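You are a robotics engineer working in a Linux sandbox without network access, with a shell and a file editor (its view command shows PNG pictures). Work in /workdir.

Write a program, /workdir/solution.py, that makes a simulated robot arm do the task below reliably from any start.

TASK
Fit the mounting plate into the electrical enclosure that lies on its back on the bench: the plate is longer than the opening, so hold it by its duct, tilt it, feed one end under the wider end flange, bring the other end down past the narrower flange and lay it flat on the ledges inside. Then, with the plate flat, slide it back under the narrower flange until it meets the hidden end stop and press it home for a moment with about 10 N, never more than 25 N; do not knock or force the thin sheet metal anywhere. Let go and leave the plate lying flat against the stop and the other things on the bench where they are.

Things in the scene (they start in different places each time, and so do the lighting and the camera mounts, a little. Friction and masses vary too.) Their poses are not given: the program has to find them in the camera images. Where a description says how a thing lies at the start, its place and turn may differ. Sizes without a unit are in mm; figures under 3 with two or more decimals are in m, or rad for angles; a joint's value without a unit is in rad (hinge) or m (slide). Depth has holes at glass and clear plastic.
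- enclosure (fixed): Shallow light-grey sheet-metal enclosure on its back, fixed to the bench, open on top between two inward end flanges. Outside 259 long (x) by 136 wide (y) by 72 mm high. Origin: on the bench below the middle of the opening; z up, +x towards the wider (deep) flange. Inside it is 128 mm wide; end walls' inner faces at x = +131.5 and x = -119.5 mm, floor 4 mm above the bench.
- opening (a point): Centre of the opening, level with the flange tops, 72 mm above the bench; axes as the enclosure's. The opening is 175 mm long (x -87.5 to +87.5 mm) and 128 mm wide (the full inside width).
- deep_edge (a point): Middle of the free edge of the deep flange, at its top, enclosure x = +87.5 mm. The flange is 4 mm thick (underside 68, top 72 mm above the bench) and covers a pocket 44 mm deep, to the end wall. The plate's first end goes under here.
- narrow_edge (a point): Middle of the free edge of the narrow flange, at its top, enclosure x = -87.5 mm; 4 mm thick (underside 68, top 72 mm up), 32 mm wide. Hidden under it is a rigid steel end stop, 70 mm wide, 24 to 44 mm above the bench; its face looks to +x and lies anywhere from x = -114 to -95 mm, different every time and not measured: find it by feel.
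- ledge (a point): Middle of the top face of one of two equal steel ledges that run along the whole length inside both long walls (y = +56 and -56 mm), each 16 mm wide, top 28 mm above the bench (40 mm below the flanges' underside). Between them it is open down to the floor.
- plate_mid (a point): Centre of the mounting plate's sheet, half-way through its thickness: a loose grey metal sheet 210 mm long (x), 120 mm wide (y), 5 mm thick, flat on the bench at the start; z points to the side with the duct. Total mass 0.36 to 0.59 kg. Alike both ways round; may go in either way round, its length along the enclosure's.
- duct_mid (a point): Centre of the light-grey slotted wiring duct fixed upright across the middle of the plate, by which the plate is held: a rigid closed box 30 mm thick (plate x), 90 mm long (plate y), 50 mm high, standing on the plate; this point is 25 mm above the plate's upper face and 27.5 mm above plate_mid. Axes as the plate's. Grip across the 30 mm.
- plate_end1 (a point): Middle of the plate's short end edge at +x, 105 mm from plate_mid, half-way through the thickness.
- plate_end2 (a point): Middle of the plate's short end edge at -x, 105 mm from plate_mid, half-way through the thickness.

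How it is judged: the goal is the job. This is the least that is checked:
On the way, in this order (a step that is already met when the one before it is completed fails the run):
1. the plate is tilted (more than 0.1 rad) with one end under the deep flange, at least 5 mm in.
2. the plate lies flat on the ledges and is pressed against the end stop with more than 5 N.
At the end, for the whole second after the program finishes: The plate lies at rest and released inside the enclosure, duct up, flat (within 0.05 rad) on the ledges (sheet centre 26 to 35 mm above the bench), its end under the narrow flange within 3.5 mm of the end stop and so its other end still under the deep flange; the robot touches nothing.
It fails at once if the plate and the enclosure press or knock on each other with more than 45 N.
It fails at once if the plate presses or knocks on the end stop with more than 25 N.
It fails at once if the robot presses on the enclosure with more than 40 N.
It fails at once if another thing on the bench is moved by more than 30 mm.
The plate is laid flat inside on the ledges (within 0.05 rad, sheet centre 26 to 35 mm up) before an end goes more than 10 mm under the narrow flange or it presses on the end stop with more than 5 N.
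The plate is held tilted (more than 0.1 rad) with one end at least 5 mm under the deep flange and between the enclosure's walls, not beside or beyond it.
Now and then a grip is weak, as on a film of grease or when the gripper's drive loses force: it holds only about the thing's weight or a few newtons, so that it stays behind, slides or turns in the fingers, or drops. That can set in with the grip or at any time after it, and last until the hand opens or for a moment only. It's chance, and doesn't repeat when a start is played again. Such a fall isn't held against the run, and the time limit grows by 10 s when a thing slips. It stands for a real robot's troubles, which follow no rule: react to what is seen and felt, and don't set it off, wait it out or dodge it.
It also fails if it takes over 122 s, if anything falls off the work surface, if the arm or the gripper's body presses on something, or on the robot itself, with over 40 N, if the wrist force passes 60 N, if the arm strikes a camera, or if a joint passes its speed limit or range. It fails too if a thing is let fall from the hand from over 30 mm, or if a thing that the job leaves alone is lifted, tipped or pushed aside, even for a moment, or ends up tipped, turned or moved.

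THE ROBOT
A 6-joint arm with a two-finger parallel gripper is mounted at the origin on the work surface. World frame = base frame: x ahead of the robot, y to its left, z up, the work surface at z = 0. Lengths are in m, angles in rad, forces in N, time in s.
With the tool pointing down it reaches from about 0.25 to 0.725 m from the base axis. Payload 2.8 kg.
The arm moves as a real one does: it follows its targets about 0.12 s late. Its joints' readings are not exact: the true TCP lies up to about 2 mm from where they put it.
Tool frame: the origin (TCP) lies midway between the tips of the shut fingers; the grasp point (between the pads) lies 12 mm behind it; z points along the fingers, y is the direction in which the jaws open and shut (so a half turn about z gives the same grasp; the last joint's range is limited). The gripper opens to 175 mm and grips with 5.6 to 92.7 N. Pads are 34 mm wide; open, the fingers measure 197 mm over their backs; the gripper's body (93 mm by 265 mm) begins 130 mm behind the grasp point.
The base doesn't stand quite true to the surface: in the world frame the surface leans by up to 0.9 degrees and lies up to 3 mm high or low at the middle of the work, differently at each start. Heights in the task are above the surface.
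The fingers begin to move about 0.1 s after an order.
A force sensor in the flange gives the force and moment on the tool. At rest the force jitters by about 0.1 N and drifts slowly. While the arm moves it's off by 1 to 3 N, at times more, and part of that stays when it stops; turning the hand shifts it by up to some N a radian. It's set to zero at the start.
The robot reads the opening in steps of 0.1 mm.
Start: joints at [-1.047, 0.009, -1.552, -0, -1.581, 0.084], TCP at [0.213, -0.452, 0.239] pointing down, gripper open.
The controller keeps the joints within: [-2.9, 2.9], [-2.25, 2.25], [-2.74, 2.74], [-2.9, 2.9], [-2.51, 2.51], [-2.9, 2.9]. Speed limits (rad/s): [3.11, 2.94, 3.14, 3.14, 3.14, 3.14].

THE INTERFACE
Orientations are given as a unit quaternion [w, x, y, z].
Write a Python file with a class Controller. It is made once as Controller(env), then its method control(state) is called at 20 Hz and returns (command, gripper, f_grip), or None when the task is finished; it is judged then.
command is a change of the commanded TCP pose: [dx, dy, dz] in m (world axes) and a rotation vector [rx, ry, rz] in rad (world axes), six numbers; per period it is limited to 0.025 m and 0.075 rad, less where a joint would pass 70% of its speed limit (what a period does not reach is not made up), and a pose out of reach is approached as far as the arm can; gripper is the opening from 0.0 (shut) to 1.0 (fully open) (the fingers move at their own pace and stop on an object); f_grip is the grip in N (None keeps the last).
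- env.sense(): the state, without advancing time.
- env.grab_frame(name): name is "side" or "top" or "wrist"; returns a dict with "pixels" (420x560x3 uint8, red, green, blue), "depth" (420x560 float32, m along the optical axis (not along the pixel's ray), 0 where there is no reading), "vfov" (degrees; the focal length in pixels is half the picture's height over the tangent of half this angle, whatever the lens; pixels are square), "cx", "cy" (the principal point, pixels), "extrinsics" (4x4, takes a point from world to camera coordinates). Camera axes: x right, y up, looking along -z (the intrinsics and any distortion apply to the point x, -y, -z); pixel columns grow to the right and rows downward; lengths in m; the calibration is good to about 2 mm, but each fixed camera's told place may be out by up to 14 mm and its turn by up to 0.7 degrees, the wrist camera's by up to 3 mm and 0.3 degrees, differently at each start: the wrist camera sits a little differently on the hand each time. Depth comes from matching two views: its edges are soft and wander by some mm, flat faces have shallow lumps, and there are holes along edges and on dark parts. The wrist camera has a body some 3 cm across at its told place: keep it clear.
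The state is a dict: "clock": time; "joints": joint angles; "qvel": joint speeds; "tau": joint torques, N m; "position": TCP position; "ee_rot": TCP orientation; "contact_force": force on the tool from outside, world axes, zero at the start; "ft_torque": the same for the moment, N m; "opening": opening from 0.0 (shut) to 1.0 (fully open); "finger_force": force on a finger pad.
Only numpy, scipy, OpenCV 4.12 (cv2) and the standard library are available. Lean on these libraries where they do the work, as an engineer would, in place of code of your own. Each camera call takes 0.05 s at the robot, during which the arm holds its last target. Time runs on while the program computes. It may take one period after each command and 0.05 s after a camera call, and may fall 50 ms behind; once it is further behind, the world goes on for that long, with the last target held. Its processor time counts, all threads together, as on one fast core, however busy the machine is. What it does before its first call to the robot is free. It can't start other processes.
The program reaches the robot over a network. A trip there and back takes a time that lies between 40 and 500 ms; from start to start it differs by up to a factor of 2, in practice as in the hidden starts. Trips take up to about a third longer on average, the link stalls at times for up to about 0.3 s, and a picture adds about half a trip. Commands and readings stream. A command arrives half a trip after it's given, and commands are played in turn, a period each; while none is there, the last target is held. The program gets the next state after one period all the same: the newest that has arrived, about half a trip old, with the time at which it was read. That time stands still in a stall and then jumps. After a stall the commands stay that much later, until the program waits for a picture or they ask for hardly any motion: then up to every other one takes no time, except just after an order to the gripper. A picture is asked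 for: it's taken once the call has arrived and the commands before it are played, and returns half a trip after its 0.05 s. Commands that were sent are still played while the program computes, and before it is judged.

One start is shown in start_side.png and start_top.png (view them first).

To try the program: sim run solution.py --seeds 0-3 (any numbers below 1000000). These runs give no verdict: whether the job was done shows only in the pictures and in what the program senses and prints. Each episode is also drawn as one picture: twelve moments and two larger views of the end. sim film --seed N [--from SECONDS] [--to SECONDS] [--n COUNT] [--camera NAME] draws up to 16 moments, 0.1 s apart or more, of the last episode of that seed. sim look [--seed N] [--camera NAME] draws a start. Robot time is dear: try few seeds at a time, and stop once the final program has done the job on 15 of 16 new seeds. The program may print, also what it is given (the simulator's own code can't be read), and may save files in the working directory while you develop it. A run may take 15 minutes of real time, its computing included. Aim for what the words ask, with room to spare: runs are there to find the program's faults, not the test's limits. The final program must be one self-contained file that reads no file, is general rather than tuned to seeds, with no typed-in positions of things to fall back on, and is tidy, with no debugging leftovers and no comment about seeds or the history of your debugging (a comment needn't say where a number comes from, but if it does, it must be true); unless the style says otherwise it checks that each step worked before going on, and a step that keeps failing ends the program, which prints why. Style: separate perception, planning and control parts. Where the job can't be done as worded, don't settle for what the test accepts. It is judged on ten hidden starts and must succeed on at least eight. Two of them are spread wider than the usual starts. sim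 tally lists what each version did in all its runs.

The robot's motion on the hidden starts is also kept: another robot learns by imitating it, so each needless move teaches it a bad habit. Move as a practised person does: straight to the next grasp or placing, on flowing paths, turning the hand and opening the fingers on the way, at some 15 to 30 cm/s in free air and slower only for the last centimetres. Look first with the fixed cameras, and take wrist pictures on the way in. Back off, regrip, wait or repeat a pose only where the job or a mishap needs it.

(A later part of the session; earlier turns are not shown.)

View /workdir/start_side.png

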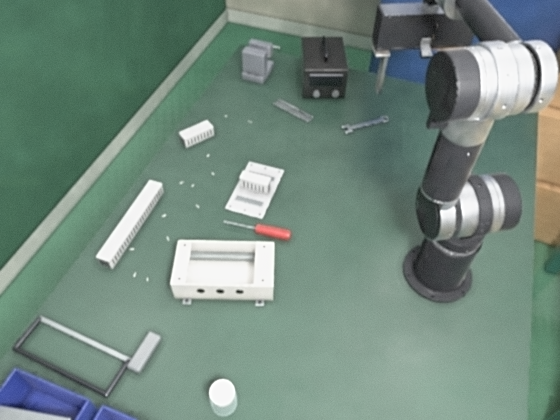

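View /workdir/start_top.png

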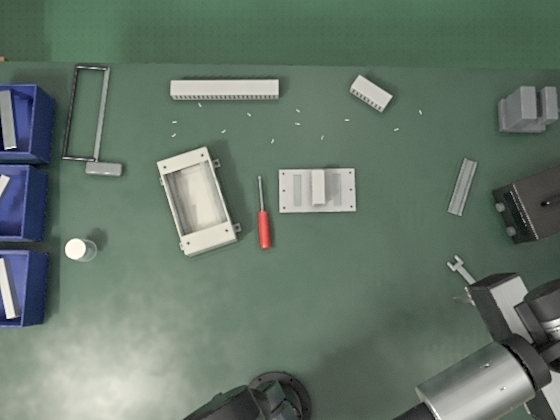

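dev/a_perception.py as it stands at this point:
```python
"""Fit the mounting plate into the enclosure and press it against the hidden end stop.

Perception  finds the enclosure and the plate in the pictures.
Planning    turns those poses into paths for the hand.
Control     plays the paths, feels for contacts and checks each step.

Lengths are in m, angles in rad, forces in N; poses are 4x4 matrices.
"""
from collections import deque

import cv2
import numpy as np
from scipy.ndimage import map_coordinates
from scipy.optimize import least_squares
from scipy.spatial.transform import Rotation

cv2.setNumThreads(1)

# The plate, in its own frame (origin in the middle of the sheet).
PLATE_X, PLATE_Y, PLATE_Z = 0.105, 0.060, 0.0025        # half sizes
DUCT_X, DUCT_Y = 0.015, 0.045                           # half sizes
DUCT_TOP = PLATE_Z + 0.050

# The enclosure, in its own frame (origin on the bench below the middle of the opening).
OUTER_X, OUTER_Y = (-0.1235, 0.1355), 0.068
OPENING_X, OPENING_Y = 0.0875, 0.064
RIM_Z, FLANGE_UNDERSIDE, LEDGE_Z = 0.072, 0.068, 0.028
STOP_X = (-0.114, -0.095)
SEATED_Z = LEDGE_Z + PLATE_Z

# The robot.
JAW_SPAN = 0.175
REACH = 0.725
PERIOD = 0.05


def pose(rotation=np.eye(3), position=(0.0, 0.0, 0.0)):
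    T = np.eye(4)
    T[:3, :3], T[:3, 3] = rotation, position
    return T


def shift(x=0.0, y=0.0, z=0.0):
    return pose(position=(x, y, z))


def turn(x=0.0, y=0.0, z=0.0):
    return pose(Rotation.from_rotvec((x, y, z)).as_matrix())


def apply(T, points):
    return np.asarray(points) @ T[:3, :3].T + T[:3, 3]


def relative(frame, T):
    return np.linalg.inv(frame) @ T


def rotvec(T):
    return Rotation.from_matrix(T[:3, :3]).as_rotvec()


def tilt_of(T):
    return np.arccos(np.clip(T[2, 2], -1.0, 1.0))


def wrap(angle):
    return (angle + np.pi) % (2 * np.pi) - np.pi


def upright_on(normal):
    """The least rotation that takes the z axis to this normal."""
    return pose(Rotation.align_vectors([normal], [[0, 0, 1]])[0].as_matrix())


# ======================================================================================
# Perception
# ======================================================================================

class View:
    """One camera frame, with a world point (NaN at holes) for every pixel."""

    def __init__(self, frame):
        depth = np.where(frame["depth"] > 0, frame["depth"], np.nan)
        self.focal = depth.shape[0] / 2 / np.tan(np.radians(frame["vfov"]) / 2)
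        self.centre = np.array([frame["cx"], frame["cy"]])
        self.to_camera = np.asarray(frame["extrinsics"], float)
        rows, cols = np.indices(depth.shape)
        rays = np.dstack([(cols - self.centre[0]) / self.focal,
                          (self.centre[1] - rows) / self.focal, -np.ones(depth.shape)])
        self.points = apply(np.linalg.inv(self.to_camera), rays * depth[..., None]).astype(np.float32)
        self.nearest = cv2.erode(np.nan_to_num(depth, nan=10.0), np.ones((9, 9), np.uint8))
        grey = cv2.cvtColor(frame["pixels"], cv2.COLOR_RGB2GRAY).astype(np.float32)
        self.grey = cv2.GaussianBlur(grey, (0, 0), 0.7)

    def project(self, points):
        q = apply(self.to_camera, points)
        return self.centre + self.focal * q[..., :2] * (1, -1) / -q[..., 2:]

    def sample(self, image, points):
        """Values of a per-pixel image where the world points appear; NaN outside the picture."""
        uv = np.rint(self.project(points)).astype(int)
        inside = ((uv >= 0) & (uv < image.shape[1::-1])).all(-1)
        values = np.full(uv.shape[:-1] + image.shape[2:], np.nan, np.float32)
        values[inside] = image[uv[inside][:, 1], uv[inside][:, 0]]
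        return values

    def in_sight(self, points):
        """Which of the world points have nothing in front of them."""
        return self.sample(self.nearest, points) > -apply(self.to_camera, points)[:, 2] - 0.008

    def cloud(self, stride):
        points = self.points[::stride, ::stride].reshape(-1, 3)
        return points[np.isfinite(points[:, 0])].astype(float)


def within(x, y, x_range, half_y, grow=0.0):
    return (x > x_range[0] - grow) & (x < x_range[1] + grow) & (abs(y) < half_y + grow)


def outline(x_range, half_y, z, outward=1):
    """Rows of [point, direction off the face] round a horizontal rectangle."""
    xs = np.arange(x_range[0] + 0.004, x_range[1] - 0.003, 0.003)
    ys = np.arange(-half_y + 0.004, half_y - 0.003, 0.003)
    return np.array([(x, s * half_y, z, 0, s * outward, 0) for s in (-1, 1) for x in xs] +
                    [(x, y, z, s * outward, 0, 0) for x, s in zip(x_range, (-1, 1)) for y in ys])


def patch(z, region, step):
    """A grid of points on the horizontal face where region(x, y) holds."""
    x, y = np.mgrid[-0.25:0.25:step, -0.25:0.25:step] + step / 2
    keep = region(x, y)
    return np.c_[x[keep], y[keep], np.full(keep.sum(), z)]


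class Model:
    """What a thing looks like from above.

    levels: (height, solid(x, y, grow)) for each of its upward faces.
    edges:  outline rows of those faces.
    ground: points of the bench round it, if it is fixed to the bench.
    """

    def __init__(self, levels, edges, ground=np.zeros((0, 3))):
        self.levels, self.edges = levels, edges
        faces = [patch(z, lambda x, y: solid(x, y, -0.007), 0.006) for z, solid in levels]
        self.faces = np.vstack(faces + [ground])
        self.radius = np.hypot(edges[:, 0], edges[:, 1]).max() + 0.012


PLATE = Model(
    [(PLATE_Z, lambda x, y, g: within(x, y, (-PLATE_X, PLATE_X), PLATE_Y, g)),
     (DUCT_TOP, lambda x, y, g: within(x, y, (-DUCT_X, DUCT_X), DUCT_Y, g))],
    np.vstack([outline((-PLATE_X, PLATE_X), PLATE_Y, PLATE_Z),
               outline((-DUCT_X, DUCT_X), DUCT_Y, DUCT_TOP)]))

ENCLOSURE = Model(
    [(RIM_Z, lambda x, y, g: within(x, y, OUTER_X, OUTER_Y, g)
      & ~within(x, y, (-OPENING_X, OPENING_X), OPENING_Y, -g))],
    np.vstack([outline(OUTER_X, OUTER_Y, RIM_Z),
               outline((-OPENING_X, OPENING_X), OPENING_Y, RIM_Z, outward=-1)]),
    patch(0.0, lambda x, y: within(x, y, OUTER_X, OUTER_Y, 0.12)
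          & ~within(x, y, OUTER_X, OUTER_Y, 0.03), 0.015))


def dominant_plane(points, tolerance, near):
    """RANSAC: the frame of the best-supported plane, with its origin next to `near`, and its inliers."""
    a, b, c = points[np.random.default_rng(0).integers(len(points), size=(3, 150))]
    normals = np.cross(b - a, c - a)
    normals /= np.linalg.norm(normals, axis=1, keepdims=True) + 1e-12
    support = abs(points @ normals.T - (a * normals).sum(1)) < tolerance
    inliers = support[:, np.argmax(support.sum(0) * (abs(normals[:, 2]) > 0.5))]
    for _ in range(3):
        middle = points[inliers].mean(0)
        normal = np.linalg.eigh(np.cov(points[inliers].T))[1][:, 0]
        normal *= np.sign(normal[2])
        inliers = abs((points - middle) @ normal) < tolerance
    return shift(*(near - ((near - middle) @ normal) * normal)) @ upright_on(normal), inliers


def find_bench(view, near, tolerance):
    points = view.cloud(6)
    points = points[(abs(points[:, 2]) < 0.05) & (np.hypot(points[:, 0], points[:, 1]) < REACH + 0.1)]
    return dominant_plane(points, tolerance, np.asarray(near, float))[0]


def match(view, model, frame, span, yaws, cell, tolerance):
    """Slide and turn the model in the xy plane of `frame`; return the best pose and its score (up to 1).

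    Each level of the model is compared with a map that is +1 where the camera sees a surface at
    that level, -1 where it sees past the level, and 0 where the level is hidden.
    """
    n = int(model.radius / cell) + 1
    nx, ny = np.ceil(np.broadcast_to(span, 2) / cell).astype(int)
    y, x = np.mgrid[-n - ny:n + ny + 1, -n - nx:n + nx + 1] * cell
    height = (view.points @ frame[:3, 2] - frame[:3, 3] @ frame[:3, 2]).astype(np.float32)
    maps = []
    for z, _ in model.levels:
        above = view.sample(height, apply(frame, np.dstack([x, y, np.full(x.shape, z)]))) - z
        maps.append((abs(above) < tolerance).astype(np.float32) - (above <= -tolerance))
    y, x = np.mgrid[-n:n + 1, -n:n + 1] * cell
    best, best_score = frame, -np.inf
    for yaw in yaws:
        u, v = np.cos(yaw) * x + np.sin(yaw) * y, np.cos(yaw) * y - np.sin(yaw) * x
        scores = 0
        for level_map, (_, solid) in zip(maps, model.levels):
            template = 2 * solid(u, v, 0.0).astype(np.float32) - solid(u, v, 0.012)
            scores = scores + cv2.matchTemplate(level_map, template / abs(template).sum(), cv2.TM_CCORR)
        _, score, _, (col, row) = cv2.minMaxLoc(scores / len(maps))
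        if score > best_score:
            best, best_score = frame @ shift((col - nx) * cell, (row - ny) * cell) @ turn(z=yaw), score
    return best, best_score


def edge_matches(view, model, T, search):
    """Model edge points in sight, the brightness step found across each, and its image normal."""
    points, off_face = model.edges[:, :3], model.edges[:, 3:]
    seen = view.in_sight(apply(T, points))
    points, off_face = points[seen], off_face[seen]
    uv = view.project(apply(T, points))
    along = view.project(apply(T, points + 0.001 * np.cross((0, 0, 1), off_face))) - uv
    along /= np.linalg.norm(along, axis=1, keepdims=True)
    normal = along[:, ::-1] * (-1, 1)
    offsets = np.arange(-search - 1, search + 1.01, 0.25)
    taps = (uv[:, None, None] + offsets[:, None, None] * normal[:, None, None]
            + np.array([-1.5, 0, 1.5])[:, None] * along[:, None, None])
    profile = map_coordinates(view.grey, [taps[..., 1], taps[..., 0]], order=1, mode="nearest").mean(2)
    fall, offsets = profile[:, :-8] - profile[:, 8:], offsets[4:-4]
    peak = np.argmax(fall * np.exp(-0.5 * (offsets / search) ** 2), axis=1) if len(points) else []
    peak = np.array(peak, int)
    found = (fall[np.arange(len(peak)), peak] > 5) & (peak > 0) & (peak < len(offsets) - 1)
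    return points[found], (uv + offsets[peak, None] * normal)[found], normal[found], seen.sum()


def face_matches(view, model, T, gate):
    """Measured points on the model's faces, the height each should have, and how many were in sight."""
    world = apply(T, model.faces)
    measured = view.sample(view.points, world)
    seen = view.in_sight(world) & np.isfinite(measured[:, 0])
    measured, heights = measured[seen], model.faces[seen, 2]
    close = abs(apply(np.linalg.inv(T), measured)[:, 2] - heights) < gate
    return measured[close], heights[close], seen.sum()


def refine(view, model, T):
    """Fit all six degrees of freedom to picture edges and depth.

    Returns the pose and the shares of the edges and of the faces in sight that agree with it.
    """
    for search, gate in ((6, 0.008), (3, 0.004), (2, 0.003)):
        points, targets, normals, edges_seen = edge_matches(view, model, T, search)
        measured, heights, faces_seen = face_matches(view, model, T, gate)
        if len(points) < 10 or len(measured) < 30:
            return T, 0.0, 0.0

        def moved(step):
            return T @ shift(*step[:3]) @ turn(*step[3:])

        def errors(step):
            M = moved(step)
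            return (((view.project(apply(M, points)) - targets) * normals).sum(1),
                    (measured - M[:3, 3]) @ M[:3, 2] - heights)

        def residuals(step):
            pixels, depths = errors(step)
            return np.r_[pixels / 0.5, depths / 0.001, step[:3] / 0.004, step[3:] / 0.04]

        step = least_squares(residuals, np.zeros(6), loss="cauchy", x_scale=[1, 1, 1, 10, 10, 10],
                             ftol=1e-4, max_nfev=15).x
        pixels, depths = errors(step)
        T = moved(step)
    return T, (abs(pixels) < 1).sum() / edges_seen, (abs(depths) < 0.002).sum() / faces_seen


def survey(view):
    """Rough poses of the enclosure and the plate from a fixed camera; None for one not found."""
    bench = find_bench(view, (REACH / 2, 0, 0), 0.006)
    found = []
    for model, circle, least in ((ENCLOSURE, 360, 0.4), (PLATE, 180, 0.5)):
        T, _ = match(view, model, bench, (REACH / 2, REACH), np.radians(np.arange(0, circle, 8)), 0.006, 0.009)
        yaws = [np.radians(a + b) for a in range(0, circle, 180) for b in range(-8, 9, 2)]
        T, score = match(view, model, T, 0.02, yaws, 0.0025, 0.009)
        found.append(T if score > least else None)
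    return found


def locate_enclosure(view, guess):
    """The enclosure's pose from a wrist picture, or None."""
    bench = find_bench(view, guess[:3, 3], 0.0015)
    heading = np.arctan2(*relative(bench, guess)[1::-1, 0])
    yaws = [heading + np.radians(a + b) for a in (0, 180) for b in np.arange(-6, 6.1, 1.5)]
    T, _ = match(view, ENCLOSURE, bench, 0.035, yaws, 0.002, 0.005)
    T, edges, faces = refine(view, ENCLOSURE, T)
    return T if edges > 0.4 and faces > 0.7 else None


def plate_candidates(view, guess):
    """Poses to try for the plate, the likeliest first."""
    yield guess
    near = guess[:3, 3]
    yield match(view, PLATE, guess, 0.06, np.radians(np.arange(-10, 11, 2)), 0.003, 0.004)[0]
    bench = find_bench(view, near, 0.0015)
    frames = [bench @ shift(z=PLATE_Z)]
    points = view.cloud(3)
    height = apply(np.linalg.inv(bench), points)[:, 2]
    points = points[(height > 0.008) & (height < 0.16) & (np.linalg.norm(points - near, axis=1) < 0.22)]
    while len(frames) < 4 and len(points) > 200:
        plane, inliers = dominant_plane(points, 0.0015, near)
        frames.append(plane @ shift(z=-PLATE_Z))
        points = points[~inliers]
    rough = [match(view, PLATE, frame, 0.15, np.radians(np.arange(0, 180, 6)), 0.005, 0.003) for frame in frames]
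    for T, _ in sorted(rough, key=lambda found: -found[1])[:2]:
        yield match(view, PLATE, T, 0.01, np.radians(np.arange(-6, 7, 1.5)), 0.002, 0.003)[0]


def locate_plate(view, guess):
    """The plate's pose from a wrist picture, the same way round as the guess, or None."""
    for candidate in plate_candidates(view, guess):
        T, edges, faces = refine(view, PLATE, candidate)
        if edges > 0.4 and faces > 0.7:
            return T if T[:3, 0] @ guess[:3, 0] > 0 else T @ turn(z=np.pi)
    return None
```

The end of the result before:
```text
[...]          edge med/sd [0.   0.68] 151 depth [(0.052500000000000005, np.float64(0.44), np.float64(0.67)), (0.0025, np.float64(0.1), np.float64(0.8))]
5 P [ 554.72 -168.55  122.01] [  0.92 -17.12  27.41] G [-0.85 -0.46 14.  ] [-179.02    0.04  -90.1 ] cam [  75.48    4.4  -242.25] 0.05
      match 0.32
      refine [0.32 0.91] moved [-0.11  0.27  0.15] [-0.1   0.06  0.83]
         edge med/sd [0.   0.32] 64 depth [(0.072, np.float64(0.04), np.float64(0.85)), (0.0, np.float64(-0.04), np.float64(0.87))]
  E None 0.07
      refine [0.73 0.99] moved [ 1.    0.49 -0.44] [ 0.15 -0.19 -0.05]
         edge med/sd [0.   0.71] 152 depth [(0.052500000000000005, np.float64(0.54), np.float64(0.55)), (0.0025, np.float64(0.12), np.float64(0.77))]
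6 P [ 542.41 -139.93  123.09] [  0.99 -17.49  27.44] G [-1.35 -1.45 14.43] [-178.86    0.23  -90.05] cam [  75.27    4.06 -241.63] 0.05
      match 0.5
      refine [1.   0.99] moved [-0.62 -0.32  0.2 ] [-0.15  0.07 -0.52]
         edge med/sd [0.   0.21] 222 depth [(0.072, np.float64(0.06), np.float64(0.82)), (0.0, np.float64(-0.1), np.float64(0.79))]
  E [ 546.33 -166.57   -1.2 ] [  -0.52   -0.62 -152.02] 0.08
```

```bash
cd /workdir; python3 - <<'E'
s=open('dev/a_perception.py').read()
old=s[s.index('    yield guess\n'):s.index('    points = view.cloud(3)')]
new='''    near = guess[:3, 3]
    bench = find_bench(view, near, 0.0015)
    lying = bench @ shift(z=PLATE_Z) @ turn(z=heading_of(relative(bench, guess)))
    close = [match(view, PLATE, frame, 0.06, np.radians(np.arange(-8, 9, 2)), 0.003, 0.004)
             for frame in (guess, lying)]
    yield max(close, key=lambda found: found[1])[0]
    frames = [lying]
'''
s=s.replace(old,new)
s=s.replace('''    heading = np.arctan2(*relative(bench, guess)[1::-1, 0])
''','''    heading = heading_of(relative(bench, guess))
''')
s=s.replace('''def wrap(angle)''','''def heading_of(T):
    return np.arctan2(T[1, 0], T[0, 0])


def wrap(angle)''')
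s=s.replace('depths / 0.001','depths / 0.002').replace('(PLATE, 180, 0.5)','(PLATE, 180, 0.45)')
s=s.replace('''axis=1) if len(points) else []
    peak = np.array(peak, int)
''','''axis=1)
''')
open('dev/a_perception.py','w').write(s)
E
cat > dev/b_planning.py <<'E'


# ======================================================================================
# Planning
# ======================================================================================

FREE_SPEED = 0.25
TURN_SPEED = 1.1
WRIST_RANGE = 2.5       # usable turn of the last joint, either way
TIP_GAP = 0.010         # fingertips above the sheet when gripping
CARRY_Z = 0.100         # middle of the sheet above the bench, clear of the rim
LOOK_ASIDE = 0.032      # plate held off-centre so that the wrist camera sees the rim beside it
HAND_DOWN = turn(x=np.pi)

# Stations of the insertion: x and z of the plate's leading end in the enclosure, tilt, speed.
ABOVE = (0.076, 0.094, 0.30, FREE_SPEED)
LINED_UP = (0.076, 0.086, 0.30, 0.09)
ENTERED = (0.077, 0.053, 0.28, 0.07)
FED = (0.125, 0.042, 0.26, 0.06)
PAST_FLANGE = [(0.126, 0.037, 0.19, 0.05), (0.126, 0.036, 0.13, 0.04)]
LEVEL = (0.123, SEATED_Z + 0.003, 0.0, 0.04)


def station_pose(station, aside=0.0):
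    x, z, tilt, _ = station
    return shift(x, aside, z) @ turn(y=tilt) @ shift(x=-PLATE_X)


def plate_ends(plate):
    """The middles of the plate's two ends, the one with the larger x first."""
    ends = apply(plate, [(PLATE_X, 0, 0), (-PLATE_X, 0, 0)])
    return ends[np.argsort(-ends[:, 0])]


def is_between_walls(plate):
    """These three tests take the plate's pose in the enclosure's frame."""
    ends = plate_ends(plate)
    return (abs(ends[:, 1]) < 0.010).all() and abs(plate[0, 3]) < 0.05 and abs(plate[2, 1]) < 0.15


def is_seated(plate):
    return is_between_walls(plate) and tilt_of(plate) < 0.03 and abs(plate[2, 3] - SEATED_Z) < 0.003


def is_started(plate):
    """The leading end is down inside the enclosure, so the insertion can go on from here."""
    return is_between_walls(plate) and plate_ends(plate)[0, 2] < FLANGE_UNDERSIDE - 0.005


def hand_vector(hand):
    """Position, lean and heading of the hand; the heading is unwrapped as the last joint turns."""
    lean = upright_on(-hand[:3, 2])
    azimuth = np.arctan2(hand[1, 3], hand[0, 3])
    return np.r_[hand[:3, 3], rotvec(lean)[:2], azimuth + wrap(heading_of(relative(lean, hand)) - azimuth)]


def hand_pose(vector):
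    return shift(*vector[:3]) @ turn(*vector[3:5]) @ turn(z=vector[5]) @ HAND_DOWN


def wrist_angle(hand):
    """Roughly the angle of the last joint."""
    return np.arctan2(hand[1, 3], hand[0, 3]) - hand_vector(hand)[5]


def smooth_path(start, legs, blend):
    """Hand poses, one per period, along (pose, speed) legs with the corners rounded over `blend` s."""
    knots, times = [hand_vector(start)], [0.0]
    for hand, speed in legs:
        knots.append(hand_vector(hand))
        step = knots[-1] - knots[-2]
        sweep = np.hypot(np.linalg.norm(step[:3]), PLATE_X * np.linalg.norm(step[3:5]))
        times.append(times[-1] + max(sweep / speed, abs(step[5]) / TURN_SPEED, 1e-3))
    window = np.hanning(round(blend / PERIOD) + 1)
    ticks = np.arange(-len(window) + 3, np.ceil(times[-1] / PERIOD) + len(window) - 1) * PERIOD
    columns = [np.convolve(np.interp(ticks, times, column), window / window.sum(), "valid")
               for column in np.transpose(knots)]
    return [hand_pose(vector) for vector in np.transpose(columns)]


def look_pose(enclosure, grasp):
    """Hand pose with the plate tilted above the opening; the camera is on the hand's +x side."""
    return enclosure @ station_pose(ABOVE, -LOOK_ASIDE * np.sign(grasp[1, 0])) @ grasp


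def choose_grasp(hand, plate, enclosure):
    """Pick the way round of the plate and of the hand that needs the least turning of the wrist.

    Returns the plate's pose, its +x end to lead, and the hand's pose in the plate's frame.
    """
    inside = is_started(relative(enclosure, plate))
    options = []
    for plate_turn in (0.0, np.pi):
        turned = plate @ turn(z=plate_turn)
        if inside and turned[:3, 0] @ enclosure[:3, 0] < 0:
            continue
        for hand_turn in (np.pi / 2, -np.pi / 2):
            grasp = shift(z=PLATE_Z + TIP_GAP) @ turn(z=hand_turn) @ HAND_DOWN
            look = look_pose(enclosure, grasp)
            now, pick, place = wrist_angle(hand), wrist_angle(turned @ grasp), wrist_angle(look)
            overshoots = look[:3, 0] @ (enclosure[:3, 3] - plate[:3, 3]) < 0
            cost = (abs(pick - now) + 1.5 * abs(place - pick) + 0.7 * overshoots
                    + 100 * max(0.0, max(abs(pick), abs(place)) - WRIST_RANGE))
            options.append((cost, turned, grasp))
    return min(options, key=lambda option: option[0])[1:]


def grasp_legs(goal):
    return [(goal @ shift(z=-0.065), 0.18), (goal @ shift(z=-0.012), 0.15), (goal, 0.06)]


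def carry_legs(plate, enclosure, grasp):
    """Draw the plate out if an end is under a flange, lift it and take it to the look pose."""
    local = relative(enclosure, plate)
    legs = []
    for end in plate_ends(local):
        if end[2] < FLANGE_UNDERSIDE and is_between_walls(local) and abs(end[0]) > OPENING_X - 0.008:
            way_out = (local[:3, 3] - end) / PLATE_X
            local = shift(*(way_out * (abs(end[0]) - OPENING_X + 0.012) + (0, 0, 0.005))) @ local
            legs.append((enclosure @ local @ grasp, 0.04))
            break
    rise = max(CARRY_Z - plate_ends(local)[:, 2].min(), 0.015)
    legs.append((enclosure @ shift(z=rise) @ local @ grasp, 0.16))
    return legs + [(look_pose(enclosure, grasp), FREE_SPEED)]


def insertion_legs(plate, enclosure, grasp):
    """From wherever the plate is on its way in to level just above the ledges."""
    local = relative(enclosure, plate)
    leading, trailing = plate_ends(local)
    if not is_started(local):
        stations = [LINED_UP, ENTERED, FED, *PAST_FLANGE, LEVEL]
    elif trailing[2] < FLANGE_UNDERSIDE - 0.004:
        stations = [LEVEL]
    else:
        x = np.clip(leading[0], ENTERED[0], FED[0])
        z, tilt = (np.interp(x, (ENTERED[0], FED[0]), (ENTERED[i], FED[i])) for i in (1, 2))
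        stations = [(x, z, tilt, 0.04), FED, *PAST_FLANGE, LEVEL]
    return [(enclosure @ station_pose(station) @ grasp, station[3]) for station in stations]


def rest_legs(enclosure, grasp):
    """Level just above the two flanges, where the plate can be put down."""
    return [(enclosure @ shift(z=RIM_Z + PLATE_Z + height) @ grasp, speed)
            for height, speed in ((0.020, 0.10), (0.003, 0.04))]


def overhead(hand, position, height):
    """An upright hand pose with the present heading over a position."""
    return hand_pose(np.r_[position[:2], height, 0.0, 0.0, hand_vector(hand)[5]])
E
cat > dev/c_control.py <<'E'


# ======================================================================================
# Control
# ======================================================================================

GRIP_FORCE = 30.0
JAWS_OPEN = 0.066
BUMP_FORCE = 9.0            # unexpected force that stops a move
REST_FORCE = 3.0            # share of the plate's weight given to what it is laid on
HOME_FORCE = 10.0
STIFFNESS_DOWN = 11e3       # of the arm, N/m
STIFFNESS_ALONG = 6e3
FORCE_GAIN = 1.0            # 1/s, low enough for the link's delay
MAX_SLIP = 0.012            # slide in the fingers that calls for a new grip
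MAX_TRIES = 6


class Mishap(Exception):
    """A step did not work; it may be tried again."""


class GiveUp(Exception):
    """The job cannot be finished."""


class Arm:
    """Motion primitives: generators that yield one robot command per period."""

    def __init__(self):
        self.state = self.target = None
        self.fresh = True
        self.jaws = JAW_SPAN
        self.holding = False
        self.forces = deque(maxlen=3)
        self.trail = deque(maxlen=40)

    def update(self, state):
        self.fresh = self.state is None or state["clock"] > self.state["clock"]
        self.state = state
        self.hand = pose(Rotation.from_quat(state["ee_rot"], scalar_first=True).as_matrix(), state["position"])
        self.opening = state["opening"] * JAW_SPAN
        self.forces.append(np.array(state["contact_force"]))
        self.force = np.mean(self.forces, axis=0)
        if self.target is None:
            self.target = self.hand

    def take_stock(self, state):
        """Start afresh from a state read with all commands played."""
        self.target = None
        self.trail.clear()
        self.forces.clear()
        self.update(state)

    def go(self, target):
        change = np.r_[target[:3, 3] - self.target[:3, 3], rotvec(target @ np.linalg.inv(self.target))]
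        self.trail.append(self.target)
        self.target = target
        yield change, self.jaws / JAW_SPAN, GRIP_FORCE
        if self.holding and self.opening < DUCT_X:
            self.holding = False
            self.lost_at = self.hand[:3, 3]
            yield from self.brake()
            raise Mishap("the plate slipped out of the fingers")

    def brake(self):
        last, speed = hand_vector(self.target), hand_vector(self.target) - hand_vector(self.trail[-1])
        speed[2] = max(speed[2], 0.0)
        for share in np.cumsum((0.75, 0.5, 0.25)):
            yield from self.go(hand_pose(last + share * speed))

    def wait(self, seconds):
        for _ in range(round(seconds / PERIOD)):
            yield from self.go(self.target)

    def wait_until(self, condition, seconds):
        for _ in range(round(seconds / PERIOD)):
            if condition():
                return True
            yield from self.go(self.target)
        return condition()

    def move(self, legs, blend=0.5, guard=None):
        """Follow the legs; with a guard, back off if the force changes by more than that."""
        unloaded = self.force
        for target in smooth_path(self.target, legs, blend):
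            yield from self.go(target)
            if guard and np.linalg.norm(self.state["contact_force"] - unloaded) > guard:
                yield from self.back_off()
                raise Mishap("the hand met something on its way")

    def back_off(self):
        """Retrace the path quickly to a little before where the contact was felt."""
        trail = list(self.trail)
        felt_at = np.argmin([np.linalg.norm(past[:3, 3] - self.hand[:3, 3]) for past in trail])
        for target in trail[max(felt_at - 3, 0):][::3][::-1]:
            yield from self.go(target)
        yield from self.wait(0.2)

    def feel_step(self, direction, felt, wanted, stiffness, speed, touched):
        """How far to advance this period towards a contact that is to carry `wanted` N.

        Before the touch the target is never more than a short lead ahead of the last reading, which
        bounds the force whatever the delay. After it the force error is integrated.
        """
        if not self.fresh:
            return 0.0
        if touched:
            return np.clip((wanted - felt) / stiffness * FORCE_GAIN, -speed, speed) * PERIOD
        lead = (self.target[:3, 3] - self.hand[:3, 3]) @ direction
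        return np.clip(HOME_FORCE / stiffness - lead, 0.0007 * PERIOD, speed * PERIOD)

    def set_down(self, up, travel):
        """Lower the plate until it bears on something; return the force with it hanging free."""
        hanging, touched, settled = self.force, False, 0
        lowest = self.target[:3, 3] @ up - travel
        for _ in range(round(6.0 / PERIOD)):
            felt = (self.force - hanging) @ up
            touched = touched or felt > REST_FORCE
            settled += touched and abs(felt - REST_FORCE) < 1.5
            if settled >= 4 or self.target[:3, 3] @ up < lowest:
                break
            step = self.feel_step(-up, felt, REST_FORCE, STIFFNESS_DOWN, 0.004, touched)
            yield from self.go(shift(*(-up * step)) @ self.target)
        return hanging

    def slide_and_press(self, direction, up, hanging, free, travel):
        """Slide the resting plate until it meets a stop, and press.

        The drag is measured over the first `free` m, where there can be no stop.
        """
        start, unloaded = self.hand[:3, 3], self.force
        drag, sunk, touched, pressed = 0.0, 0.0, False, 0
        for _ in range(round(25.0 / PERIOD)):
            gone = (self.hand[:3, 3] - start) @ direction
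            felt = (unloaded - self.force) @ direction - drag
            if gone < free:
                if felt + drag > BUMP_FORCE:
                    yield from self.back_off()
                    raise Mishap("the plate jammed before the stop")
                drag += 0.15 * felt
            elif gone > travel:
                raise Mishap("no stop was felt")
            else:
                touched = felt > (2.0 if touched else 4.0)
            pressed = pressed + self.fresh if touched and abs(felt - HOME_FORCE) < 2.0 else 0
            if pressed * PERIOD >= 0.6:
                return felt
            along = self.feel_step(direction, felt, HOME_FORCE, STIFFNESS_ALONG, 0.012, touched)
            down = self.feel_step(-up, (self.force - hanging) @ up, REST_FORCE, STIFFNESS_DOWN, 0.002, True)
            down = np.clip(sunk + down, -0.002, 0.002) - sunk
            sunk += down
            yield from self.go(shift(*(direction * along - up * down)) @ self.target)
        raise Mishap("the pressing force did not settle")

    def close(self):
        self.jaws = 0.0
        yield from self.wait_until(lambda: self.state["finger_force"] > GRIP_FORCE / 2 or self.opening < DUCT_X, 2.0)
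        if abs(self.opening - 2 * DUCT_X) > 0.004:
            raise Mishap("the fingers did not close on the duct")
        self.holding = True

    def release(self):
        self.holding, self.jaws = False, JAWS_OPEN
        if not (yield from self.wait_until(lambda: self.opening > 2 * DUCT_X + 0.003, 2.5)):
            raise GiveUp("the fingers do not open")


class Controller:
    """The job, step by step. `plate` and `enclosure` are world poses, `grasp` the hand's on the plate."""

    def __init__(self, env):
        self.env = env
        self.arm = Arm()
        self.enclosure = self.plate = self.grasp = self.hanging = None
        self.script = self.run()

    def control(self, state):
        self.arm.update(state)
        return next(self.script, None)

    def run(self):
        try:
            yield from self.approach()
            for _ in range(MAX_TRIES):
                try:
                    yield from self.fit_plate()
                    print("Done: the plate lies against the end stop.")
                    return
                except Mishap as mishap:
                    print(f"{self.arm.state['clock']:.1f} s: {mishap}")
                yield from self.recover()
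            raise GiveUp(f"still not fitted after {MAX_TRIES} tries")
        except (GiveUp, Mishap) as reason:
            print(f"Stopped: {reason}.")

    def fit_plate(self):
        if not self.arm.holding:
            yield from self.pick()
        if not is_started(self.plate_in_enclosure()):
            yield from self.carry()
        if not is_seated(self.plate_in_enclosure()):
            yield from self.insert()
        yield from self.press_home()
        yield from self.let_go()

    def plate_in_enclosure(self):
        return relative(self.enclosure, self.plate)

    def look(self, camera):
        view = View(self.env.grab_frame(camera))
        self.arm.take_stock(self.env.sense())
        return view

    def see_held_plate(self):
        """Measure how the plate sits in the hand now; return the picture."""
        for _ in range(2):
            view = self.look("wrist")
            plate = locate_plate(view, self.arm.hand @ np.linalg.inv(self.grasp))
            if plate is not None:
                self.plate, self.grasp = plate, relative(plate, self.arm.hand)
                return view
            yield from self.arm.wait(0.2)
        raise GiveUp("the plate cannot be made out in the hand")

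    def grip_has_slipped(self):
        return self.grasp[2, 3] > PLATE_Z + TIP_GAP + MAX_SLIP or tilt_of(self.grasp @ HAND_DOWN) > 0.15

    def approach(self):
        """Find both things with a fixed camera, go above the plate and measure it with the wrist camera."""
        for camera in ("top", "side", "top"):
            self.enclosure, rough = survey(self.look(camera))
            if self.enclosure is not None and rough is not None:
                break
        else:
            raise GiveUp("the enclosure or the plate is not in the fixed cameras' pictures")
        rough, grasp = choose_grasp(self.arm.hand, rough, self.enclosure)
        self.arm.jaws = JAWS_OPEN
        yield from self.arm.move([(shift(z=0.11) @ rough @ grasp, FREE_SPEED)], blend=0.7)
        yield from self.find_plate(rough)
        # The fixed camera's error is nearly the same for both things.
        self.enclosure = shift(*(self.plate[:3, 3] - rough[:3, 3])) @ self.enclosure

    def find_plate(self, guess):
        """Look for the loose plate below the hand, from higher up if need be."""
        self.plate = locate_plate(self.look("wrist"), guess)
        if self.plate is None:
            yield from self.arm.move([(overhead(self.arm.target, guess[:3, 3], 0.27), FREE_SPEED)])
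            self.plate = locate_plate(self.look("wrist"), guess)
        if self.plate is None or tilt_of(self.plate) > 0.8:
            raise GiveUp("the plate is not to be seen lying duct up")

    def pick(self):
        self.plate, self.grasp = choose_grasp(self.arm.hand, self.plate, self.enclosure)
        yield from self.arm.move(grasp_legs(self.plate @ self.grasp), blend=0.4, guard=2 * BUMP_FORCE)
        yield from self.arm.close()
        self.hanging = self.arm.force     # until it is lifted, the plate's weight is not on the hand

    def carry(self):
        """Bring the plate above the opening and measure both in one picture."""
        for _ in range(2):
            yield from self.arm.move(carry_legs(self.plate, self.enclosure, self.grasp), blend=0.7)
            yield from self.arm.wait(0.1)
            view = yield from self.see_held_plate()
            enclosure = locate_enclosure(view, self.enclosure)
            if enclosure is None:
                continue
            same_way_round = enclosure[:3, 0] @ self.enclosure[:3, 0] > 0
            self.enclosure = enclosure
            if same_way_round:
                break
            self.plate = self.plate @ turn(z=np.pi)
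            self.grasp = turn(z=np.pi) @ self.grasp
        else:
            raise GiveUp("the enclosure cannot be made out from above")
        if self.grip_has_slipped():
            yield from self.arm.move(rest_legs(self.enclosure, self.grasp), guard=BUMP_FORCE)
            yield from self.arm.set_down(self.enclosure[:3, 2], 0.006)
            yield from self.arm.release()
            raise Mishap("the plate slid in the fingers; it is laid on the flanges for a new grip")

    def insert(self):
        yield from self.arm.move(insertion_legs(self.plate, self.enclosure, self.grasp), 0.4, BUMP_FORCE)
        self.hanging = yield from self.arm.set_down(self.enclosure[:3, 2], 0.006)
        yield from self.see_held_plate()
        if not is_seated(self.plate_in_enclosure()):
            raise Mishap("the plate is not flat on the ledges")

    def press_home(self):
        end = plate_ends(self.plate_in_enclosure())[1, 0]
        force = yield from self.arm.slide_and_press(
            -self.enclosure[:3, 0], self.enclosure[:3, 2], self.hanging,
            free=end - STOP_X[1] - 0.004, travel=end - STOP_X[0] + 0.005)
        self.plate = self.arm.hand @ np.linalg.inv(self.grasp)
        end = plate_ends(self.plate_in_enclosure())[1, 0]
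        print(f"Pressed home with {force:.1f} N at x = {end * 1e3:.1f} mm.")

    def let_go(self):
        """Open, draw the hand up and check that the plate has stayed where it was pressed."""
        home = self.plate_in_enclosure()
        yield from self.arm.release()
        yield from self.arm.move([(shift(z=0.08) @ self.arm.target, 0.18)])
        yield from self.find_plate(self.plate)
        now = self.plate_in_enclosure()
        if not is_seated(now) or now[0, 3] > home[0, 3] + 0.003:
            raise Mishap("the plate has not stayed at the stop")

    def recover(self):
        """Find out where the plate is after a mishap."""
        arm = self.arm
        if arm.holding:
            try:
                yield from self.see_held_plate()
                yield from arm.wait(PERIOD)
                return
            except Mishap as mishap:
                print(mishap)
        position = arm.hand[:3, 3] if arm.lost_at is None else arm.lost_at
        arm.jaws, arm.lost_at = JAWS_OPEN, None
        above = overhead(arm.target, position, 0.17)
        yield from arm.move([(above, 0.18)])
        yield from self.find_plate(shift(z=-0.12) @ above @ np.linalg.inv(self.grasp))
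E
sed -i 's/        self.state = self.target = None/        self.state = self.target = self.lost_at = None/' dev/c_control.py
cat > dev/rec.py <<'E'

import pickle as _pk
_C=Controller
class _Env:
    def __init__(s,e,o): s.e=e;s.o=o
    def sense(s): return s.e.sense()
    def grab_frame(s,n):
        f=s.e.grab_frame(n); s.o.fr.append((n,f,s.e.sense(),s.o.phase())); return f
class Controller(_C):
    def __init__(s,env):
        s.fr=[];s.log=[];super().__init__(_Env(env,s))
    def phase(s):
        import sys
        f=sys._getframe();o=[]
        while f: o.append(f.f_code.co_name);f=f.f_back
        return '/'.join(o[2:5])
    def control(s,st):
        r=super().control(st)
        g=s.script;o=[]
        while g is not None and hasattr(g,'gi_yieldfrom'): o.append(g.__name__);g=g.gi_yieldfrom
        s.log.append((st,s.arm.target,'/'.join(o[1:-1]),s.enclosure,s.plate,s.grasp))
        if r is None or len(s.log)%600==0:
            n='/workdir/data/r_%d.pkl'%(abs(s.fr[0][1]['extrinsics'][0,3])*1e7%1e5)
            _pk.dump((s.log,s.fr),open(n,'wb'));print(n)
        return r
E
cat > dev/build.sh <<'E'
cd /workdir; cat dev/a_perception.py dev/b_planning.py dev/c_control.py > solution.py; cat solution.py dev/rec.py > dev/logged.py
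E
sh dev/build.sh; cat > dev/t2.py <<'E'
import sys;sys.path.insert(0,'.')
from solution import *
np.set_printoptions(suppress=True,linewidth=200,precision=1)
E=shift(.55,.1,0)@turn(z=2.8)
P,g=choose_grasp(hand_pose(np.array([.2,-.45,.24,0,0,-1.1])),shift(.5,-.2,.0025)@turn(z=.4),E)
H=look_pose(E,g);path=smooth_path(H,insertion_legs(H@np.linalg.inv(g),E,g),.4)
print(np.abs(path[0]-H).max(),np.abs(relative(E,path[-1]@np.linalg.inv(g))-station_pose(LEVEL)).max(),len(path))
boxes=dict(deep=(.0875,.1355,.068,.072),narrow=(-.1235,-.0875,.068,.072),wall=(.1315,.1355,0,.072),ledge=(-.12,.13,0,.028))
pts=np.array([(x,0,z) for x in np.linspace(-.105,.105,421) for z in(-.0025,.0025)])
for T in path[::2]:
    L=relative(E,T@np.linalg.inv(g));q=apply(L,pts)
    print(plate_ends(L).ravel()*1e3,{k:round(float(1e3*np.hypot(np.maximum(0,np.maximum(b[0]-q[:,0],q[:,0]-b[1])),np.maximum(0,np.maximum(b[2]-q[:,2],q[:,2]-b[3]))).min()),1) for k,b in boxes.items()})
E
python3 dev/t2.py; OMP_NUM_THREADS=1 python3 dev/t1.py | grep -v -e 'edge med' -e match
```

```text
0.00015059854350657487 4.1045674580302654e-16 62
[  76.   -31.8   94.  -124.6  -31.8  156. ] {'deep': 23.1, 'narrow': 66.8, 'wall': 59.5, 'ledge': 63.6}
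[  76.   -29.5   93.4 -124.6  -29.5  155.4] {'deep': 22.6, 'narrow': 66.2, 'wall': 59.4, 'ledge': 63.0}
[  76.   -23.1   91.8 -124.6  -23.1  153.8] {'deep': 21.3, 'narrow': 64.7, 'wall': 58.9, 'ledge': 61.4}
[  76.   -14.5   89.6 -124.6  -14.5  151.7] {'deep': 19.6, 'narrow': 62.7, 'wall': 58.3, 'ledge': 59.2}
[  76.    -6.4   87.1 -124.6   -6.4  149.1] {'deep': 17.7, 'narrow': 60.2, 'wall': 57.5, 'ledge': 56.7}
[  76.1   -1.4   83.1 -124.6   -1.4  144.7] {'deep': 14.9, 'narrow': 56.1, 'wall': 56.3, 'ledge': 52.7}
[  76.3   -0.1   77.2 -124.7   -0.1  138.1] {'deep': 12.3, 'narrow': 50.0, 'wall': 55.0, 'ledge': 46.8}
[  76.5    0.    70.6 -124.7   -0.   130.8] {'deep': 10.4, 'narrow': 43.1, 'wall': 54.3, 'ledge': 40.2}
[  76.7    0.    64.  -124.8   -0.   123.4] {'deep': 10.2, 'narrow': 36.2, 'wall': 54.1, 'ledge': 33.6}
[  77.3    0.    57.8 -124.4    0.   116.4] {'deep': 12.3, 'narrow': 29.8, 'wall': 53.5, 'ledge': 27.4}
[  79.9    0.    53.4 -122.     0.   111.3] {'deep': 14.0, 'narrow': 25.8, 'wall': 50.9, 'ledge': 23.0}
[  84.9    0.    51.2 -117.1   -0.   108.6] {'deep': 14.3, 'narrow': 24.6, 'wall': 45.9, 'ledge': 20.8}
[  90.7    0.    49.9 -111.4   -0.   106.7] {'deep': 14.1, 'narrow': 24.5, 'wall': 40.1, 'ledge': 19.4}
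[  96.6    0.    48.5 -105.7   -0.   104.9] {'deep': 13.8, 'narrow': 24.3, 'wall': 34.2, 'ledge': 18.1}
[102.5   0.   47.2 -99.9  -0.  103. ] {'deep': 13.6, 'narrow': 24.1, 'wall': 28.3, 'ledge': 16.7}
[108.4   0.   45.8 -94.2  -0.  101.2] {'deep': 13.4, 'narrow': 23.9, 'wall': 22.5, 'ledge': 15.4}
[114.2  -0.   44.5 -88.5   0.   99.4] {'deep': 13.2, 'narrow': 23.7, 'wall': 16.6, 'ledge': 14.1}
[119.9   0.   43.1 -83.   -0.   97.3] {'deep': 13.2, 'narrow': 23.1, 'wall': 11.0, 'ledge': 12.7}
[123.9  -0.   41.6 -79.6   0.   93.7] {'deep': 14.1, 'narrow': 20.6, 'wall': 7.0, 'ledge': 11.2}
[125.4  -0.   39.9 -79.   -0.   87.9] {'deep': 16.2, 'narrow': 15.6, 'wall': 5.5, 'ledge': 9.5}
[125.8  -0.   38.2 -79.8  -0.   81.2] {'deep': 18.8, 'narrow': 9.9, 'wall': 5.2, 'ledge': 7.8}
[126.   -0.   37.1 -80.6  -0.   74.9] {'deep': 21.0, 'narrow': 6.5, 'wall': 5.1, 'ledge': 6.6}
[126.    0.   36.4 -81.4   0.   69.2] {'deep': 22.7, 'narrow': 5.9, 'wall': 5.1, 'ledge': 6.0}
[125.9   0.   36.  -82.3  -0.   63.6] {'deep': 24.2, 'narrow': 5.9, 'wall': 5.2, 'ledge': 5.5}
[125.6   0.   35.5 -83.2  -0.   58.1] {'deep': 25.7, 'narrow': 8.7, 'wall': 5.6, 'ledge': 5.1}
[125.1  -0.   35.1 -84.1  -0.   52.6] {'deep': 27.2, 'narrow': 13.3, 'wall': 6.2, 'ledge': 4.6}
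[124.6   0.   34.6 -85.   -0.   47.2] {'deep': 28.6, 'narrow': 18.5, 'wall': 6.8, 'ledge': 4.1}
[124.    0.   34.2 -85.9  -0.   41.7] {'deep': 30.0, 'narrow': 23.9, 'wall': 7.4, 'ledge': 3.7}
[123.4   0.   33.8 -86.6   0.   36.8] {'deep': 31.2, 'narrow': 28.7, 'wall': 8.0, 'ledge': 3.3}
[123.1   0.   33.5 -86.9  -0.   34. ] {'deep': 31.9, 'narrow': 31.5, 'wall': 8.4, 'ledge': 3.0}
[123.    0.   33.5 -87.   -0.   33.5] {'deep': 32.0, 'narrow': 32.0, 'wall': 8.5, 'ledge': 3.0}
survey [548.31 174.27 -17.53] [ -0.43  -0.96 150.  ] [ 510.74 -177.73  -22.37] [ -0.    -1.05 126.  ] 0.18245204399999998
survey [566.38 174.35   6.91] [ -0.4   -0.46 148.  ] [ 522.45 -176.97    3.44] [ -0.24  -0.56 130.  ] 0.13661621300000004
      refine [0.87 0.96] moved [ 0.03  2.18 -1.36] [ 0.09 -0.48  0.55]
0 P [ 516.16 -182.19    2.05] [ -0.15  -1.04 130.56] G [ -8.81  -0.77 158.35] [179.87   1.07 -92.38] cam [  75.32    4.07 -241.6 ] 0.09
      refine [0.87 0.96] moved [-0.23  2.05 -1.24] [ 0.01 -0.56  0.57]
1 P [ 516.43 -182.31    2.17] [ -0.24  -1.13 130.57] G [ -8.87  -0.37 107.76] [179.76   1.11 -92.37] cam [  75.27    4.03 -241.64] 0.08
      refine [0.93 0.96] moved [-1.46  2.74  0.31] [ 0.48 -0.4   1.79]
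2 P [ 517.48 -183.21    2.34] [  0.31  -1.07 130.36] G [ 1.18  0.78 13.57] [-179.64    1.06  -90.31] cam [  75.33    4.12 -241.7 ] 0.09
      refine [0.92 0.98] moved [-0.59  2.49 -0.14] [-0.13  0.27  0.02]
3 P [ 517.63 -183.14  125.8 ] [  0.22  -0.85 130.38] G [ 1.69  1.36 13.72] [-179.77    0.79  -90.33] cam [  75.49    4.32 -241.68] 0.09
      refine [0.8  0.96] moved [0.46 3.41 0.3 ] [ 0.25 -0.15  0.1 ]
4 P [550.57 174.19 136.93] [  0.45  -0.94 150.08] G [ 1.28  0.91 13.41] [-179.52    0.94  -90.43] cam [  75.32    4.03 -241.55] 0.08
      refine [0.99 0.99] moved [-0.19  0.46  0.15] [ 0.02 -0.01 -0.2 ]
  E [556.26 170.54   2.03] [ -0.21  -0.52 149.3 ] 0.05
      refine [0.87 0.97] moved [ 0.77  3.26 -0.02] [-0.36 -0.1  -0.04]
5 P [566.09 165.71 122.09] [  0.28  16.11 150.15] G [ 1.02  0.14 13.42] [-179.88    1.04  -90.39] cam [  75.27    3.86 -241.98] 0.08
      refine [0.97 0.99] moved [1.51 1.21 0.35] [ 0.16 -0.06 -0.27]
  E [556.43 170.76   3.  ] [ -0.17  -0.53 149.23] 0.06
      refine [0.82 0.96] moved [-0.7   3.33 -0.28] [ 0.31  0.44 -0.16]
6 P [552.01 138.29 123.19] [  0.41  16.66 149.9 ] G [ 0.69  0.83 13.72] [-179.57    0.59  -90.23] cam [  75.3     4.18 -241.69] 0.08
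      refine [0.95 0.98] moved [-0.45  0.4   0.64] [ 0.31  0.01 -0.24]
  E [556.53 170.46   3.34] [  0.02  -0.48 149.26] 0.05
survey [ 535.16 -165.82  -10.63] [  -0.33   -0.97 -150.  ] [572.06 176.45 -12.43] [ 1.02  0.05 98.  ] 0.14518887999999985
survey [ 532.77 -148.38   -6.73] [  -0.84   -0.58 -150.  ] [564.02 203.42  -4.51] [  0.83  -0.6  100.  ] 0.13376636499999983
      refine [0.89 0.97] moved [0.4  1.83 0.15] [0.02 0.21 1.34]
0 P [581.16 182.54   0.03] [ 0.85  0.16 99.35] G [  7.35  22.11 160.67] [-179.07   -0.18  -88.  ] cam [  75.32    4.09 -241.64] 0.08
      refine [0.88 0.97] moved [0.52 1.81 0.09] [0.02 0.22 1.34]
1 P [581.16 182.66  -0.05] [ 0.85  0.17 99.35] G [  7.54  21.96 110.26] [-179.13   -0.16  -87.98] cam [  75.22    4.1  -241.64] 0.08
      refine [0.8  0.97] moved [-0.51  5.81 -0.  ] [ 0.32 -0.32  2.29]
2 P [581.38 182.38  -0.23] [ 1.15 -0.38 99.63] G [-0.89 -1.39 14.69] [-178.76    0.4   -90.25] cam [  75.32    4.11 -241.66] 0.08
      refine [0.9  0.96] moved [ 0.18  2.78 -0.49] [-0.06 -0.01  0.02]
3 P [580.86 182.6  124.67] [ 1.17 -0.37 99.67] G [-0.68 -1.58 15.18] [-178.82    0.41  -90.28] cam [  75.38    4.09 -241.46] 0.08
      refine [0.87 0.94] moved [0.77 3.25 0.16] [-0.49  0.73  0.07]
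4 P [ 539.75 -175.06  135.59] [ 0.65  0.29 27.72] G [-0.94 -2.35 15.01] [-179.31   -0.32  -90.36] cam [  75.28    4.06 -241.59] 0.08
      refine [0.2  0.94] moved [-0.33  0.83  0.03] [-0.01  0.01  0.87]
  E None 0.06
      refine [0.85 0.97] moved [2.17 2.87 0.75] [ 0.15  0.08 -0.17]
5 P [ 555.72 -168.11  122.08] [  0.75 -16.69  27.5 ] G [-0.79 -1.52 14.26] [-179.16   -0.4   -90.2 ] cam [  75.48    4.4  -242.25] 0.08
      refine [0.32 0.91] moved [-0.11  0.31  0.11] [-0.09  0.06  0.83]
  E None 0.06
      refine [0.75 0.97] moved [-0.04  3.56 -0.47] [ 0.21 -0.81 -0.12]
6 P [ 542.51 -139.88  122.82] [  0.9  -17.67  27.46] G [-1.35 -1.47 14.72] [-178.95    0.41  -90.07] cam [  75.27    4.06 -241.63] 0.08
      refine [1.   0.99] moved [-0.63 -0.33  0.24] [-0.16  0.07 -0.52]
  E [ 546.33 -166.55   -1.16] [  -0.53   -0.62 -152.02] 0.06
```

```bash
cd /workdir; sed -i 's|depths / 0.002|depths / 0.001|' dev/a_perception.py; sh dev/build.sh; sim run dev/logged.py --seeds 2-3
cat > dev/show.py <<'E'
import sys,pickle;sys.path.insert(0,'/workdir')
from solution import *
np.set_printoptions(suppress=True,linewidth=220,precision=1,floatmode='fixed')
log,fr=pickle.load(open(sys.argv[1],'rb'));n=int(sys.argv[2]);flt=sys.argv[3:] 
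for st,T,ph,E,P,G in log[::n]:
    if G is None or (flt and not any(f in ph for f in flt)): continue
    H=pose(Rotation.from_quat(st['ee_rot'],scalar_first=True).as_matrix(),st['position'])
    L=relative(E,H@np.linalg.inv(G));R=E[:3,:3].T
    print('%.2f'%st['clock'],ph[-24:],L[:3,3]*1e3,Rotation.from_matrix(L[:3,:3]).as_euler('xyz',degrees=True),'lead',R@(T-H)[:3,3]*1e3,'F',R@st['contact_force'],'%.1f %.0f'%(st['opening']*175,st['finger_force']))
E
```

```text
seed 2: ran (27.69 s, 0.38 s of it while the program computed)
  peaks (forces smoothed over 0.04 s; joint_speed as a share of its limit): {'wrist_N': 9.85, 'joint_speed': 0.2}
  printed:
    Pressed home with 8.5 N at x = -99.7 mm.
    Done: the plate lies against the end stop.
    /workdir/data/r_59166.pkl
seed 3: ran (31.1 s, 0.57 s of it while the program computed)
  peaks (forces smoothed over 0.04 s; joint_speed as a share of its limit): {'wrist_N': 9.91, 'joint_speed': 0.2}
  printed:
    Pressed home with 9.0 N at x = -111.1 mm.
    Done: the plate lies against the end stop.
    /workdir/data/r_30718.pkl
seed 2 drawn, picture: /workdir/pics/film_6_2.png
seed 3 drawn, picture: /workdir/pics/film_6_3.png
2 run
```

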